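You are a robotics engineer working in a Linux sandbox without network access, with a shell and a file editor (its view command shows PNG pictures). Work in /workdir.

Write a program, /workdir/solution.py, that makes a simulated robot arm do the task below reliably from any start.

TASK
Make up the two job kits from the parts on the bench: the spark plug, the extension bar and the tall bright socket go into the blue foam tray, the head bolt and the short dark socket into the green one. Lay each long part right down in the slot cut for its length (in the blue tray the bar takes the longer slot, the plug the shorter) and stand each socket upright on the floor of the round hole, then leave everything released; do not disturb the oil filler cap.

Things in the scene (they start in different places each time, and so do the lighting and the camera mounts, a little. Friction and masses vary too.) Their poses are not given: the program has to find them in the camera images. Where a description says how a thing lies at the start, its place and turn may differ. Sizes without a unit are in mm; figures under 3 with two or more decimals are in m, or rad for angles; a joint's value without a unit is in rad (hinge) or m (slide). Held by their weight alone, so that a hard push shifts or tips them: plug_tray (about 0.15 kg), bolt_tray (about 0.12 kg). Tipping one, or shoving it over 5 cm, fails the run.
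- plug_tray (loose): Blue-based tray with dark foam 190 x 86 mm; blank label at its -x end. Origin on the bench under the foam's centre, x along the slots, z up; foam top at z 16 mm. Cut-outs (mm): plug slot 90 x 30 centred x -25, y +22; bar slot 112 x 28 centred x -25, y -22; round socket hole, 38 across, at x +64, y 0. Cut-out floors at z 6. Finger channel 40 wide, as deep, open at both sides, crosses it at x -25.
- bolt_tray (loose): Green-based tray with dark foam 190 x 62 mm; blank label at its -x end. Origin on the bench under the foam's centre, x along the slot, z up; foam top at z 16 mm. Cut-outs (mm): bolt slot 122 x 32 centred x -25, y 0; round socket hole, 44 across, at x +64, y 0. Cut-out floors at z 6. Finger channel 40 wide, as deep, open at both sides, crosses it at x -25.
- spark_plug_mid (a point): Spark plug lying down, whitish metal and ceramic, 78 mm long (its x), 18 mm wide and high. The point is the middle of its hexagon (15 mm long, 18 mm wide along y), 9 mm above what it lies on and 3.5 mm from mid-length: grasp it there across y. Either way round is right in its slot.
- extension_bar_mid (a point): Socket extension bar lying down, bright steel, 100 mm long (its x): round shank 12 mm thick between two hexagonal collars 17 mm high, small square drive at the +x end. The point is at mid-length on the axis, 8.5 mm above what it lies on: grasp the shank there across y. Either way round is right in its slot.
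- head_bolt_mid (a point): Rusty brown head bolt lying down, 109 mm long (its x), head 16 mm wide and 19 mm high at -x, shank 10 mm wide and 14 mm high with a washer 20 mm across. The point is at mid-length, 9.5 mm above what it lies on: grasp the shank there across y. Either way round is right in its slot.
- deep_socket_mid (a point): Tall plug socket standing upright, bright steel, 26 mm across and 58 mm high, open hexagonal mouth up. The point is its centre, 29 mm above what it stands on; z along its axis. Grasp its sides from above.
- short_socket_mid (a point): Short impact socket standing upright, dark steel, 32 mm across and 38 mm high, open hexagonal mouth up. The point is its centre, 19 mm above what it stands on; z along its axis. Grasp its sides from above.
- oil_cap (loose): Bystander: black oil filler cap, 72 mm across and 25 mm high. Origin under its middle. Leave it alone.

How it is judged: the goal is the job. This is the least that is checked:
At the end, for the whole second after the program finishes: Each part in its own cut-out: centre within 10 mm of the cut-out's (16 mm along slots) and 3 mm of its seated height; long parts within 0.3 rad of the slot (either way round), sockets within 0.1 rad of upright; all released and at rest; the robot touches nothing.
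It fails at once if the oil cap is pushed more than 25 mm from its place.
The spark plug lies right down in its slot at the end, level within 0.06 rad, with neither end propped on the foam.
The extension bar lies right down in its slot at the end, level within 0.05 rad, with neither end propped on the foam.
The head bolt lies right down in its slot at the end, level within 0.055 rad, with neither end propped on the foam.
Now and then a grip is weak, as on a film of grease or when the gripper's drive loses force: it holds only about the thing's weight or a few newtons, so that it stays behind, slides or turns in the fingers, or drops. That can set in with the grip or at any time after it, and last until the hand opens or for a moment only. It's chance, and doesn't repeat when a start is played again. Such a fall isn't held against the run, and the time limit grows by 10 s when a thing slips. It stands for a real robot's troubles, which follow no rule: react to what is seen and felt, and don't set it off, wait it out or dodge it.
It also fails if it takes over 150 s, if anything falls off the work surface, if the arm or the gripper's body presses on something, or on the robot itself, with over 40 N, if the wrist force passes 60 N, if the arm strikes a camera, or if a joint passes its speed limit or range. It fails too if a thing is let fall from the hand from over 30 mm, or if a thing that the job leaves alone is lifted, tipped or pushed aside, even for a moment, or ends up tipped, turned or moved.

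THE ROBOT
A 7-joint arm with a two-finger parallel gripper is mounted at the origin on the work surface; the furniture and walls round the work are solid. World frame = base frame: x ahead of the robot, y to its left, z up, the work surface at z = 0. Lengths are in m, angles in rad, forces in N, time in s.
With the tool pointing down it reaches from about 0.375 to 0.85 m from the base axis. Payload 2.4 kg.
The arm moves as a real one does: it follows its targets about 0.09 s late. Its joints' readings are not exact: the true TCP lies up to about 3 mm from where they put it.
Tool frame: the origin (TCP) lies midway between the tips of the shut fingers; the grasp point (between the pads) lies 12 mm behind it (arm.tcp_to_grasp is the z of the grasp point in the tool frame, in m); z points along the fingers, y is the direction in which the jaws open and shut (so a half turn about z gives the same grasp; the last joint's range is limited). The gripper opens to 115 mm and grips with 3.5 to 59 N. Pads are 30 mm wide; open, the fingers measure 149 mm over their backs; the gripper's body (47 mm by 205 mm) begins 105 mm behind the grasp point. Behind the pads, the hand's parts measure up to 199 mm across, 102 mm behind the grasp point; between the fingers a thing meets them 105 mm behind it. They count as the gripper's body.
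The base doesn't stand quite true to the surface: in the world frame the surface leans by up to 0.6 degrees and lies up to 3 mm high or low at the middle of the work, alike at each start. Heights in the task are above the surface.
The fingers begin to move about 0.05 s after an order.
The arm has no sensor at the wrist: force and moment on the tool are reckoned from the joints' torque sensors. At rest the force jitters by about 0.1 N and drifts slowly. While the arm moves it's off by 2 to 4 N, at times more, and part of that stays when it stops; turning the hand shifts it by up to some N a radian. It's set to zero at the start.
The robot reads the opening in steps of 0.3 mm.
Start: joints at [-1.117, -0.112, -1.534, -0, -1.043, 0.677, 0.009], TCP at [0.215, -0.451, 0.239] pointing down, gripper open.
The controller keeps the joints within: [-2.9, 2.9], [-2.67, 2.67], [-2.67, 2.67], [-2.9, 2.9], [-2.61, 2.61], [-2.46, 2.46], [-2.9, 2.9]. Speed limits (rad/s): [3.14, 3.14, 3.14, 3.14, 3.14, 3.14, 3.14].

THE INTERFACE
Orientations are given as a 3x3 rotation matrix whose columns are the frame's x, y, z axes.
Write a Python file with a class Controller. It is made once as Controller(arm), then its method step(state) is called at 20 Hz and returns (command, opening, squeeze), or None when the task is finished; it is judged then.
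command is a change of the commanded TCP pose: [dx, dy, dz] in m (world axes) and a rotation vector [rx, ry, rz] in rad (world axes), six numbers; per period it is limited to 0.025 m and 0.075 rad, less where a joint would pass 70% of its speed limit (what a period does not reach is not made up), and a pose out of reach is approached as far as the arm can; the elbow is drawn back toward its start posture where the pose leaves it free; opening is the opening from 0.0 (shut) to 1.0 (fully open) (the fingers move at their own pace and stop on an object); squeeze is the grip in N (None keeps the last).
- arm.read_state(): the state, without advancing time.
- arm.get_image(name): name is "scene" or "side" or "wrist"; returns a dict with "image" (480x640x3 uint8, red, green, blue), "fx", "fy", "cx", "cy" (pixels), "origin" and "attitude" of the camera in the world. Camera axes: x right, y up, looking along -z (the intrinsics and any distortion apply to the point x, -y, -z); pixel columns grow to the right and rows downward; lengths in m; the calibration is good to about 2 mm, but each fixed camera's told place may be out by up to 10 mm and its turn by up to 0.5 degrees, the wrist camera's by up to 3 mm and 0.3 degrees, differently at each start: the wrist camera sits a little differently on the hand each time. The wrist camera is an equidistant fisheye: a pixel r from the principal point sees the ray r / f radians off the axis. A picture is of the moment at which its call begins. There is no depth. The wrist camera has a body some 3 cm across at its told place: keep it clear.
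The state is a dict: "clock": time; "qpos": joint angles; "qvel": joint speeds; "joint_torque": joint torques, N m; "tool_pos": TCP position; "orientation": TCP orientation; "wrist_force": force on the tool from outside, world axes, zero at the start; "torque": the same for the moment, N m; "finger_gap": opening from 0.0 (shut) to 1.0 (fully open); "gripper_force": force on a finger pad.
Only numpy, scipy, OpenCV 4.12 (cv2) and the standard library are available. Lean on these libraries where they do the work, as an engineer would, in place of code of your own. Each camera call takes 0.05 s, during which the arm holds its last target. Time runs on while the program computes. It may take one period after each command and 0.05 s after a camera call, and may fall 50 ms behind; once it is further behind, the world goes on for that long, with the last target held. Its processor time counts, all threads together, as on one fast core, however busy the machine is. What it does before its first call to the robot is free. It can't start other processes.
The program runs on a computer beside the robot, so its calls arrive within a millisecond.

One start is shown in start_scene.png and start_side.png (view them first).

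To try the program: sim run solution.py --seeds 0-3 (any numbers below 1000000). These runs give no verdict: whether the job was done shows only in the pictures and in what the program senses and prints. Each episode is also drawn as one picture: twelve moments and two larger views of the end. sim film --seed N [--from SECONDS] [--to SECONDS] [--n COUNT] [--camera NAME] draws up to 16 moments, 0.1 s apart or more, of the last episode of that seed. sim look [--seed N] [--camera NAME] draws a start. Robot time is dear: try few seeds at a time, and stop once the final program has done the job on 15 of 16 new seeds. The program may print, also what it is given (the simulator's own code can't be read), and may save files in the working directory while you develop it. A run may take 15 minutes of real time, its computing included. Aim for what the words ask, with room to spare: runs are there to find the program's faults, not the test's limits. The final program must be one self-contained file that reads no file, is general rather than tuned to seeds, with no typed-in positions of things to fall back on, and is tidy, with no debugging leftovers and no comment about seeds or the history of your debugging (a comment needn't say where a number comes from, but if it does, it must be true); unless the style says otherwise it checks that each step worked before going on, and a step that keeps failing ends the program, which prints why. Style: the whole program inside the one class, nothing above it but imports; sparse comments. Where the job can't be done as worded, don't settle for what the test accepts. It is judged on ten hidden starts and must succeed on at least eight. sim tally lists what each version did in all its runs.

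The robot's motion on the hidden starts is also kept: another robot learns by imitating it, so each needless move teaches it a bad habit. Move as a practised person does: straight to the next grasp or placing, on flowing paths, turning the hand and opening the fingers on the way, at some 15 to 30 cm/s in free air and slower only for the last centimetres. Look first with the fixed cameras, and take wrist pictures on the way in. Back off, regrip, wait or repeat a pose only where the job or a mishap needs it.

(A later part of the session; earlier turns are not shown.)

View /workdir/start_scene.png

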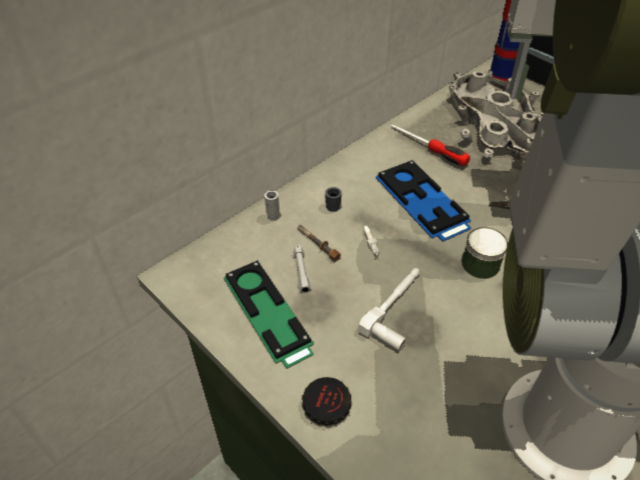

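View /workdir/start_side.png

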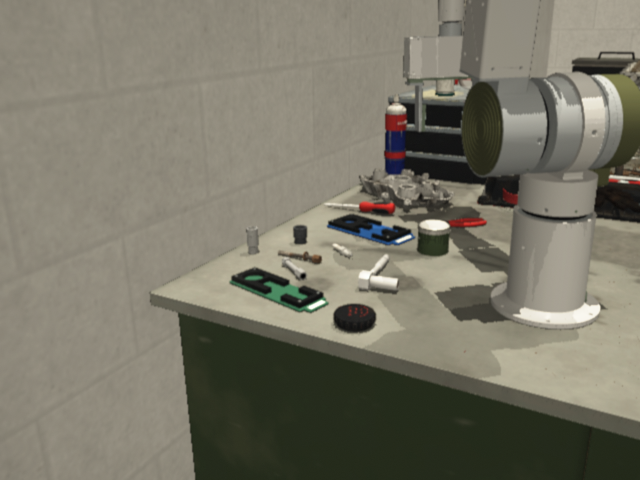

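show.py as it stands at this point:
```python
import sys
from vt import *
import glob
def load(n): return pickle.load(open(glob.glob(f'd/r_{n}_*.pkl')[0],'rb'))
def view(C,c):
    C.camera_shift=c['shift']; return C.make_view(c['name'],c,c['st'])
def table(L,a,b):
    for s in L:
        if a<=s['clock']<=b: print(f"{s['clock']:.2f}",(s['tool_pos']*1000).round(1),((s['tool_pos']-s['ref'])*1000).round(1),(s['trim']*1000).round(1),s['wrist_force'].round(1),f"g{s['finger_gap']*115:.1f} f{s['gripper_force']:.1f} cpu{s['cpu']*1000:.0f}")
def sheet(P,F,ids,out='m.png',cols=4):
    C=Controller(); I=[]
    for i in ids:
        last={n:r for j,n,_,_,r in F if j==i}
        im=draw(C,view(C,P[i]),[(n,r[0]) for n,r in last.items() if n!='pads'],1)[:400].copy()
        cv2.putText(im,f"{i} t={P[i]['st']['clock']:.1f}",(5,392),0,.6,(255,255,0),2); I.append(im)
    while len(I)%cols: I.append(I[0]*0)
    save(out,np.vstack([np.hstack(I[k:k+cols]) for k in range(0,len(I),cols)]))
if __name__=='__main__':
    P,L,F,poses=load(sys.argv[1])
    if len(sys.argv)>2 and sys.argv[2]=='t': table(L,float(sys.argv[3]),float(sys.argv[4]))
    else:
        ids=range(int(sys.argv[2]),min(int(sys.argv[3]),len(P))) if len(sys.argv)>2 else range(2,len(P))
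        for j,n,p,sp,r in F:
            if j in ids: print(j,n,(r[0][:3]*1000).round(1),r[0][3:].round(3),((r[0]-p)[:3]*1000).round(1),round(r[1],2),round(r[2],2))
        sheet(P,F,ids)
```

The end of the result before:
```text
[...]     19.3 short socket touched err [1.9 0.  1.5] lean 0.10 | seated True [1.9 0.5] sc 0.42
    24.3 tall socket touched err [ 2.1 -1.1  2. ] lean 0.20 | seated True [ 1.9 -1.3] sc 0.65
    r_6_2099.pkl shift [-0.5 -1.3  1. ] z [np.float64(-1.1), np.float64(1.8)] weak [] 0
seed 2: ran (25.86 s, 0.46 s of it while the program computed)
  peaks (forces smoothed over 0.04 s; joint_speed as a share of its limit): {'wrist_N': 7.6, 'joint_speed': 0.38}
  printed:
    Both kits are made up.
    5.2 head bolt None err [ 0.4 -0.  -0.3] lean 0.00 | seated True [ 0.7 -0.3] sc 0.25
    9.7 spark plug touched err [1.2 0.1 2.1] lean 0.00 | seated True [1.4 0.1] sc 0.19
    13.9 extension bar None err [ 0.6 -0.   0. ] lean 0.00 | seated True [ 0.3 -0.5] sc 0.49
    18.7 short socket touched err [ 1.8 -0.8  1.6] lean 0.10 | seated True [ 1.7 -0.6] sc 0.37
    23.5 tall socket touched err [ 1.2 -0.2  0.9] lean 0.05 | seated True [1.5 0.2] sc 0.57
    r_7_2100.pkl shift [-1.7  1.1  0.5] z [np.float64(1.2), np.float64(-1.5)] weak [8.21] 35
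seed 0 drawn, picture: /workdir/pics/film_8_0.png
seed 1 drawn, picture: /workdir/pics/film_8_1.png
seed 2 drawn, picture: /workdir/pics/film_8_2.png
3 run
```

```bash
cd /workdir; python3 show.py 7 t 7.5 10.2; python3 show.py 5 t 18.3 20; python3 show.py 7 2 20 | grep -v -e blue -e green
```

View /workdir/m.png

```text
7.51 [ 462.8 -137.2    3.5] [ 0.6 -0.2 -0.1] [0. 0. 0.] [-1.3  0.8  1. ] g28.6 f0.0 cpu0
7.56 [ 462.7 -137.3    3.5] [ 0.5 -0.3 -0.2] [0. 0. 0.] [-1.5  0.6  1.3] g22.6 f0.0 cpu0
7.61 [ 462.7 -137.3    3.4] [ 0.4 -0.3 -0.2] [0. 0. 0.] [-1.1  0.7  1.4] g16.5 f0.4 cpu1
7.66 [ 462.7 -137.3    3.4] [ 0.4 -0.3 -0.4] [0. 0. 0.] [-1.2  0.7  1.5] g16.3 f35.0 cpu5
7.71 [ 462.7 -137.3    3.4] [ 0.4 -0.4 -1.9] [0. 0. 0.] [-1.4  0.8  1.4] g16.3 f35.0 cpu0
7.76 [ 462.7 -137.3    3.4] [ 0.2 -1.1 -5.2] [0. 0. 0.] [-1.3  0.6  1.4] g16.3 f35.0 cpu0
7.81 [ 462.7 -137.3    3.4] [ -0.5  -3.  -10.6] [0. 0. 0.] [-1.3  0.7  1.3] g16.3 f35.0 cpu1
7.86 [ 462.7 -137.3    3.4] [ -1.7  -6.5 -17. ] [0. 0. 0.] [-0.8  0.4  0.2] g16.3 f35.0 cpu0
7.91 [ 460.5 -136.7    4.6] [ -5.6 -11.3 -22.4] [0. 0. 0.] [ 0.7 -1.6 -2.8] g16.3 f35.0 cpu0
7.96 [ 457.4 -134.1    8.9] [-11.3 -16.1 -23.1] [0. 0. 0.] [-2.8 -2.  -2. ] g16.3 f35.0 cpu0
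8.01 [ 459.5 -130.1   16.4] [-12.3 -21.4 -18.9] [0. 0. 0.] [-0.5 -1.8 -1.9] g16.3 f35.0 cpu0
8.06 [ 465.4 -124.9   25. ] [-10.  -27.1 -11.5] [0. 0. 0.] [-0.4 -0.2  0.3] g16.3 f35.0 cpu0
8.11 [ 471.6 -117.4   32.1] [ -7.9 -31.7  -4.6] [0. 0. 0.] [ 0.4 -2.7  1. ] g16.3 f35.0 cpu0
8.16 [ 476.4 -107.6   35.9] [ -7.4 -34.5  -0.7] [0. 0. 0.] [-0.1 -2.3  0.5] g16.3 f35.0 cpu0
8.21 [479.7 -96.   37.1] [ -8.5 -35.8   0.4] [0. 0. 0.] [ 0.8 -1.3 -1.4] g16.3 f7.0 cpu0
8.26 [482.3 -83.3  38.1] [-10.2 -35.8   1.4] [0. 0. 0.] [-1.9 -1.3 -1.2] g16.5 f4.7 cpu0
8.31 [486.7 -70.3  38.7] [-10.1 -35.6   2. ] [0. 0. 0.] [ 0.8 -1.1 -1.7] g16.0 f35.0 cpu0
8.36 [490.2 -57.4  38.6] [-11.  -35.5   1.9] [0. 0. 0.] [-1.  -1.5 -0.5] g16.0 f35.0 cpu0
8.41 [494.  -44.4  38.3] [-11.5 -35.3   1.6] [0. 0. 0.] [ 0.9 -1.2 -0.8] g16.0 f35.0 cpu0
8.46 [498.2 -31.5  38.2] [-11.5 -35.2   1.5] [0. 0. 0.] [ 1.6 -1.7 -1.2] g16.0 f35.0 cpu0
8.51 [502.7 -18.7  38.2] [-11.4 -35.2   1.5] [0. 0. 0.] [-0.3 -1.2 -1. ] g16.0 f35.0 cpu1
8.56 [507.   -5.8  38.2] [-11.4 -35.1   1.5] [0. 0. 0.] [-1.2 -1.3 -1.5] g16.0 f35.0 cpu0
8.61 [511.3   7.   38.1] [-11.4 -34.9   1.5] [0. 0. 0.] [ 0.1 -1.8  0.1] g16.0 f35.0 cpu0
8.66 [515.5  19.8  38.1] [-11.1 -34.    1.4] [0. 0. 0.] [ 0.1 -0.9 -0.7] g16.0 f35.0 cpu0
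8.71 [519.8  32.5  38. ] [-10.4 -31.8   1.4] [0. 0. 0.] [-0.7 -1.4 -1.9] g16.0 f35.0 cpu1
8.76 [524.   44.9  37.9] [ -9.2 -28.2   1.3] [0. 0. 0.] [-0.1 -1.6 -1.6] g16.0 f35.0 cpu0
8.81 [527.8  56.5  37.8] [ -7.7 -23.6   1.2] [0. 0. 0.] [ 1.2 -1.8  0.1] g16.0 f35.0 cpu1
8.86 [531.2  66.6  37.7] [ -6.  -18.4   1. ] [0. 0. 0.] [ 0.4  0.1 -0. ] g16.0 f35.0 cpu0
8.91 [533.9  75.   37.6] [ -4.3 -13.1   0.9] [0. 0. 0.] [ 1.1 -0.9 -1.5] g16.0 f35.0 cpu0
8.96 [536.   81.4  37.4] [-2.9 -8.6  1.1] [0. 0. 0.] [ 0.2  0.6 -1.8] g16.0 f35.0 cpu0
9.01 [537.6  85.9  37.1] [-1.  -4.3  3.9] [0. 0. 0.] [ 0.1 -0.2 -0.3] g16.0 f35.0 cpu8
9.11 [538.8  89.7  36.3] [ 0.8 -0.4  6.7] [0. 0. 0.] [-0.4  0.5 -0.2] g16.0 f35.0 cpu18
9.16 [538.9  89.5  35.5] [ 1.2 -0.6  9.9] [0. 0. 0.] [-0.7 -1.2  0. ] g16.0 f35.0 cpu0
9.21 [539.5  89.2  34.2] [ 2.1 -0.9 11.9] [0. 0. 0.] [-1.  -1.2  0.3] g16.0 f35.0 cpu0
9.26 [540.8  89.5  31.7] [ 3.5 -0.7 11.7] [0. 0. 0.] [ 0.5 -0.6  0.2] g16.0 f35.0 cpu1
9.31 [540.7  89.6  27.5] [ 3.5 -0.5  9.4] [0. 0. 0.] [0.8 0.  0.3] g16.0 f35.0 cpu0
9.36 [538.6  89.1  23. ] [ 1.4 -1.1  6.7] [0. 0. 0.] [0.7 0.5 0.9] g16.0 f35.0 cpu0
9.41 [536.7  88.8  19.4] [-0.5 -1.4  4.9] [0. 0. 0.] [-0.7 -0.4 -0.2] g16.0 f35.0 cpu0
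9.46 [536.6  88.9  17.1] [-0.6 -1.2  4.2] [0. 0. 0.] [-0.4 -0.9  1.1] g16.0 f35.0 cpu0
9.51 [537.5  89.2  15.5] [ 0.3 -0.9  3.7] [0. 0. 0.] [-0.4 -1.1  0.7] g16.0 f35.0 cpu0
9.56 [538.   89.4  14. ] [ 0.8 -0.7  2.9] [0. 0. 0.] [-1.  -1.3  1.2] g16.0 f35.0 cpu0
9.61 [537.9  89.5  12.8] [ 0.8 -0.7 -1. ] [0. 0. 0.] [-1.1 -1.1 13. ] g16.0 f35.0 cpu0
9.66 [538.2  89.5  12.8] [ 1.  -0.6 -1. ] [0. 0. 0.] [-1.3 -1.3 11. ] g16.0 f35.0 cpu1
9.71 [538.2  89.5  12.8] [ 1.  -0.6 -0.9] [0. 0. 0.] [-1.5 -1.3  9.6] g16.0 f35.0 cpu0
9.76 [538.3  89.7  12.3] [ 1.1 -0.4 -1.5] [0. 0. 0.] [ 0.5 -0.1  1.7] g18.9 f0.0 cpu0
9.81 [536.7  89.6  11.5] [-0.5 -0.5 -2.5] [0. 0. 0.] [-1.7 -0.1  0.2] g23.3 f0.0 cpu43
9.91 [538.5  89.8  12.6] [ 1.3 -0.3 -2.9] [0. 0. 0.] [ 0.1 -0.9 -0.8] g26.5 f0.0 cpu0
9.96 [537.8  89.8  12.2] [ 0.6 -0.4 -6.7] [0. 0. 0.] [-0.6 -0.8 -1. ] g26.8 f0.0 cpu0
10.01 [537.   89.7  11.6] [ -0.1  -0.4 -12.7] [0. 0. 0.] [ 0.2 -0.7 -1.1] g27.0 f0.0 cpu0
10.06 [535.9  89.4  12.3] [ -0.9  -0.2 -18.3] [0. 0. 0.] [ 0.4 -0.3 -1.7] g27.0 f0.0 cpu0
10.11 [534.2  89.2  15.1] [ -1.7   0.8 -21.5] [0. 0. 0.] [ 0.8 -0.8 -3.3] g27.0 f0.0 cpu0
10.16 [532.8  89.   20.6] [ -1.4   2.9 -20.6] [0. 0. 0.] [-0.4  0.  -3.2] g27.0 f0.0 cpu0
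18.32 [ 546.3 -206.8  100.6] [22.5 27.1  4.2] [0. 0. 0.] [-3.2 -1.5 -2.9] g31.2 f35.0 cpu0
18.38 [ 538.2 -217.7  100.6] [22.4 27.1  4.2] [0. 0. 0.] [-3.5  0.7 -2.3] g31.2 f35.0 cpu0
18.43 [ 530.1 -228.6  100.6] [22.3 27.   4.2] [0. 0. 0.] [-3.9  0.2 -2.4] g31.2 f35.0 cpu0
18.48 [ 522.1 -239.5  100.6] [22.3 27.   4.2] [0. 0. 0.] [-2.3  0.9 -2.7] g31.2 f35.0 cpu0
18.52 [ 514.2 -250.5  100.7] [22.3 26.9  4.3] [0. 0. 0.] [-3.2  0.1 -1.8] g31.2 f35.0 cpu0
18.57 [ 506.3 -261.5  100.8] [22.5 26.7  4.4] [0. 0. 0.] [-2.9  0.2 -2.3] g31.2 f35.0 cpu0
18.62 [ 498.7 -272.7  100.9] [22.8 26.4  4.5] [0. 0. 0.] [-4.5  2.  -4.4] g31.2 f35.0 cpu0
18.68 [ 491.1 -284.1  101.1] [23.  25.7  4.8] [0. 0. 0.] [-3.   1.2 -3.1] g31.2 f35.0 cpu0
18.73 [ 483.6 -295.5  101.3] [22.8 24.2  5.9] [0. 0. 0.] [-4.4 -0.  -4.1] g31.2 f35.0 cpu0
18.77 [ 475.7 -306.5  101.4] [21.3 21.9  8. ] [0. 0. 0.] [-2.7  0.8 -3.6] g31.2 f35.0 cpu0
18.82 [ 467.8 -317.2  101.2] [18.7 18.5 11.4] [0. 0. 0.] [-4.2  0.1 -3.4] g31.2 f35.0 cpu0
18.88 [ 460.6 -326.9  101.2] [15.6 14.3 16.6] [0. 0. 0.] [-3.4 -1.2 -3.2] g31.2 f35.0 cpu0
18.93 [ 455.  -335.8  100.5] [12.9  9.3 22.7] [0. 0. 0.] [-2.3 -1.4 -1.2] g31.2 f35.0 cpu0
18.98 [ 449.6 -342.4   97.1] [ 9.2  5.1 27. ] [0. 0. 0.] [-4.7 -1.8 -1.2] g31.2 f35.0 cpu0
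19.02 [ 444.9 -346.6   90.9] [ 5.6  2.2 32.9] [0. 0. 0.] [-3.5 -1.1 -1.2] g31.2 f35.0 cpu0
19.07 [ 442.1 -349.7   83.2] [ 2.9 -0.7 35.8] [0. 0. 0.] [-4.8 -1.2 -1.3] g31.2 f35.0 cpu9
19.18 [ 439.7 -351.4   63.1] [ 0.6 -2.4 21.2] [0. 0. 0.] [-4.5 -1.  -4.5] g31.2 f35.0 cpu18
19.23 [ 437.5 -348.1   54.6] [-1.5  0.8 17. ] [0. 0. 0.] [-5.7  2.3 -2.1] g31.2 f35.0 cpu0
19.27 [ 439.4 -349.1   47.5] [ 0.5 -0.3 13.1] [0. 0. 0.] [-1.8 -0.5 -2.9] g31.2 f35.0 cpu1
19.32 [ 438.7 -349.7   41. ] [-0.1 -0.9  8.8] [0. 0. 0.] [-5.2 -2.1 -3.4] g31.2 f35.0 cpu0
19.38 [ 438.  -348.4   35.9] [-0.8  0.4  5.6] [0. 0. 0.] [-5.2 -1.1 -4.7] g31.2 f35.0 cpu0
19.43 [ 438.  -347.9   32.7] [-0.8  1.   4.4] [0. 0. 0.] [-4.1 -0.1 -3.2] g31.2 f35.0 cpu0
19.48 [ 438.4 -348.8   31. ] [-0.4  0.   4.5] [0. 0. 0.] [-4.2 -0.3 -2.4] g31.2 f35.0 cpu0
19.52 [ 439.3 -349.6   29.8] [ 0.5 -0.8  5. ] [0. 0. 0.] [-3.5 -0.2 -2. ] g31.2 f35.0 cpu0
19.57 [ 439.8 -350.    28.5] [ 1.  -1.2  4.8] [0. 0. 0.] [-2.6  0.6 -1.1] g31.2 f35.0 cpu0
19.62 [ 439.6 -350.    26.6] [ 0.8 -1.1  3.7] [0. 0. 0.] [-3.   0.3 -1.3] g31.2 f35.0 cpu0
19.68 [ 439.7 -349.8   25.2] [ 0.9 -1.  -1. ] [0. 0. 0.] [-4.4  2.   4.3] g31.2 f35.0 cpu0
19.73 [ 440.6 -350.7   25.2] [ 1.9 -1.9 -1. ] [0. 0. 0.] [-4.3  0.7  7.2] g31.2 f35.0 cpu0
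19.77 [ 440.7 -350.8   25.2] [ 1.9 -1.9 -1. ] [0. 0. 0.] [-3.9  0.3  3.6] g31.2 f35.0 cpu0
19.82 [ 440.2 -350.5   24.8] [ 1.5 -1.6 -1.4] [0. 0. 0.] [-3.9 -0.6 -0.1] g33.8 f0.0 cpu0
19.88 [ 439.3 -349.5   23.8] [ 0.6 -0.7 -2.6] [0. 0. 0.] [-4.9  0.2 -1.6] g38.6 f0.0 cpu27
19.98 [ 440.3 -350.6   24.9] [ 1.5 -1.8 -2.6] [0. 0. 0.] [-4.3 -0.5 -0.3] g41.7 f0.0 cpu0
2 tall socket [ 508.3 -231.9   25.9] [0.    1.571] [  6.3 -13.9   0. ] 0.62 1.0
2 short socket [ 538.8 -128.9   17.1] [0.    1.571] [  6.2 -11.2   0. ] 0.54 1.0
2 head bolt [ 429.8 -172.     7.1] [5.675 0.   ] [  4.1 -14.4   0. ] 0.65 1.0
2 extension bar [464.3 -10.2   7.7] [6.167 0.   ] [ 2.9 -8.1  0. ] 0.69 0.71
2 spark plug [ 465.4 -135.4    7. ] [5.576 0.   ] [  5.  -11.7   0. ] 0.56 1.0
3 head bolt [ 428.8 -173.5    6.9] [5.676 0.   ] [-1.  -1.5  0. ] 0.65 1.0
3 head bolt [ 424.7 -170.7    6.9] [8.807 0.   ] [-5.1  1.4  0. ] 0.29 1.0
4 head bolt [ 428.9 -300.9   37.2] [-0.666 -0.001] [-0.5  0.3  0. ] 0.49 0.63
4 head bolt [ 428.  -300.1   20. ] [-0.666 -0.171] [-1.4  1.1 -9.2] 0.52 0.64
4 head bolt [ 427.4 -300.4   16.9] [-0.666 -0.205] [-0.5 -0.3 -3.1] 0.57 0.64
5 head bolt [ 431.2 -306.6   14. ] [-0.668  0.   ] [ 0.9 -0.5  0. ] 0.52 0.79
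5 head bolt [ 428.8 -307.1   14. ] [2.42 0.  ] [-1.5 -0.9  0. ] 0.25 0.82
6 spark plug [ 463.  -137.7    8.3] [5.578 0.   ] [-2.4 -2.2  0. ] 0.44 1.0
6 spark plug [ 461.6 -136.7    8.3] [8.731 0.   ] [-3.9 -1.3  0. ] 0.27 1.0
7 spark plug [538.4  84.8  41.9] [-0.653  0.001] [ 0.5 -0.7  0. ] 0.51 0.86
7 spark plug [537.2  86.1  33.6] [-0.653 -0.041] [-0.8  0.6 -0.3] 0.59 0.86
7 spark plug [536.9  85.9  33.3] [-0.653 -0.067] [-0.3 -0.2 -0.3] 0.61 0.86
8 spark plug [538.9  88.7  16.9] [-0.656  0.   ] [-0.3 -0.   0. ] 0.32 1.0
8 spark plug [546.4  86.8  16.9] [2.587 0.   ] [ 7.2 -1.9  0. ] 0.19 0.94
9 extension bar [461.3 -15.    9.7] [6.158 0.   ] [-3.  -4.7  0. ] 0.69 1.0
9 extension bar [459.3 -14.7   9.7] [9.302 0.   ] [-5.  -4.5  0. ] 0.44 1.0
10 extension bar [508.   49.4  42.5] [-0.638 -0.001] [ 0.1 -0.3  0. ] 0.72 0.73
10 extension bar [508.4  49.3  45. ] [-0.638  0.019] [ 0.5 -0.4 10.5] 0.72 0.74
10 extension bar [508.2  49.2  44.9] [-0.638 -0.005] [-0.2 -0.2 -0.1] 0.72 0.73
11 extension bar [511.2  53.8  15.7] [-0.655  0.   ] [-0.3 -0.1  0. ] 0.72 0.84
11 extension bar [514.   51.6  15.7] [2.49 0.  ] [ 2.5 -2.3  0. ] 0.49 0.87
12 short socket [ 536.  -132.6   18.9] [0.    1.571] [-2.7 -3.6  0. ] 0.48 1.0
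13 short socket [ 500.6 -359.8   74.2] [-0.273  1.569] [ 0.6 -0.4  0. ] 0.42 1.0
13 short socket [ 499.6 -359.3   77.2] [-0.273  1.451] [-0.4  0.1 11. ] 0.51 1.0
13 short socket [ 499.2 -359.6   76.5] [-0.273  1.461] [-0.4 -0.3 -0.7] 0.52 1.0
14 short socket [ 501.9 -362.2   23.5] [0.    1.571] [-0.5 -0.3  0. ] 0.37 1.0
15 tall socket [ 505.7 -233.8   28.2] [0.    1.571] [-2.6 -1.9  0. ] 0.44 1.0
16 tall socket [594.3  13.7  69.2] [-0.269  1.573] [ 0.3 -0.6  0. ] 0.52 1.0
16 tall socket [594.4  14.2  73.8] [-0.269  1.501] [ 0.4 -0.1 12.6] 0.62 1.0
16 tall socket [593.9  14.   72.6] [-0.269  1.505] [-0.5 -0.3 -1.2] 0.65 1.0
17 tall socket [596.6  17.   36.2] [0.    1.571] [ 0.2 -0.2  0. ] 0.57 1.0
```

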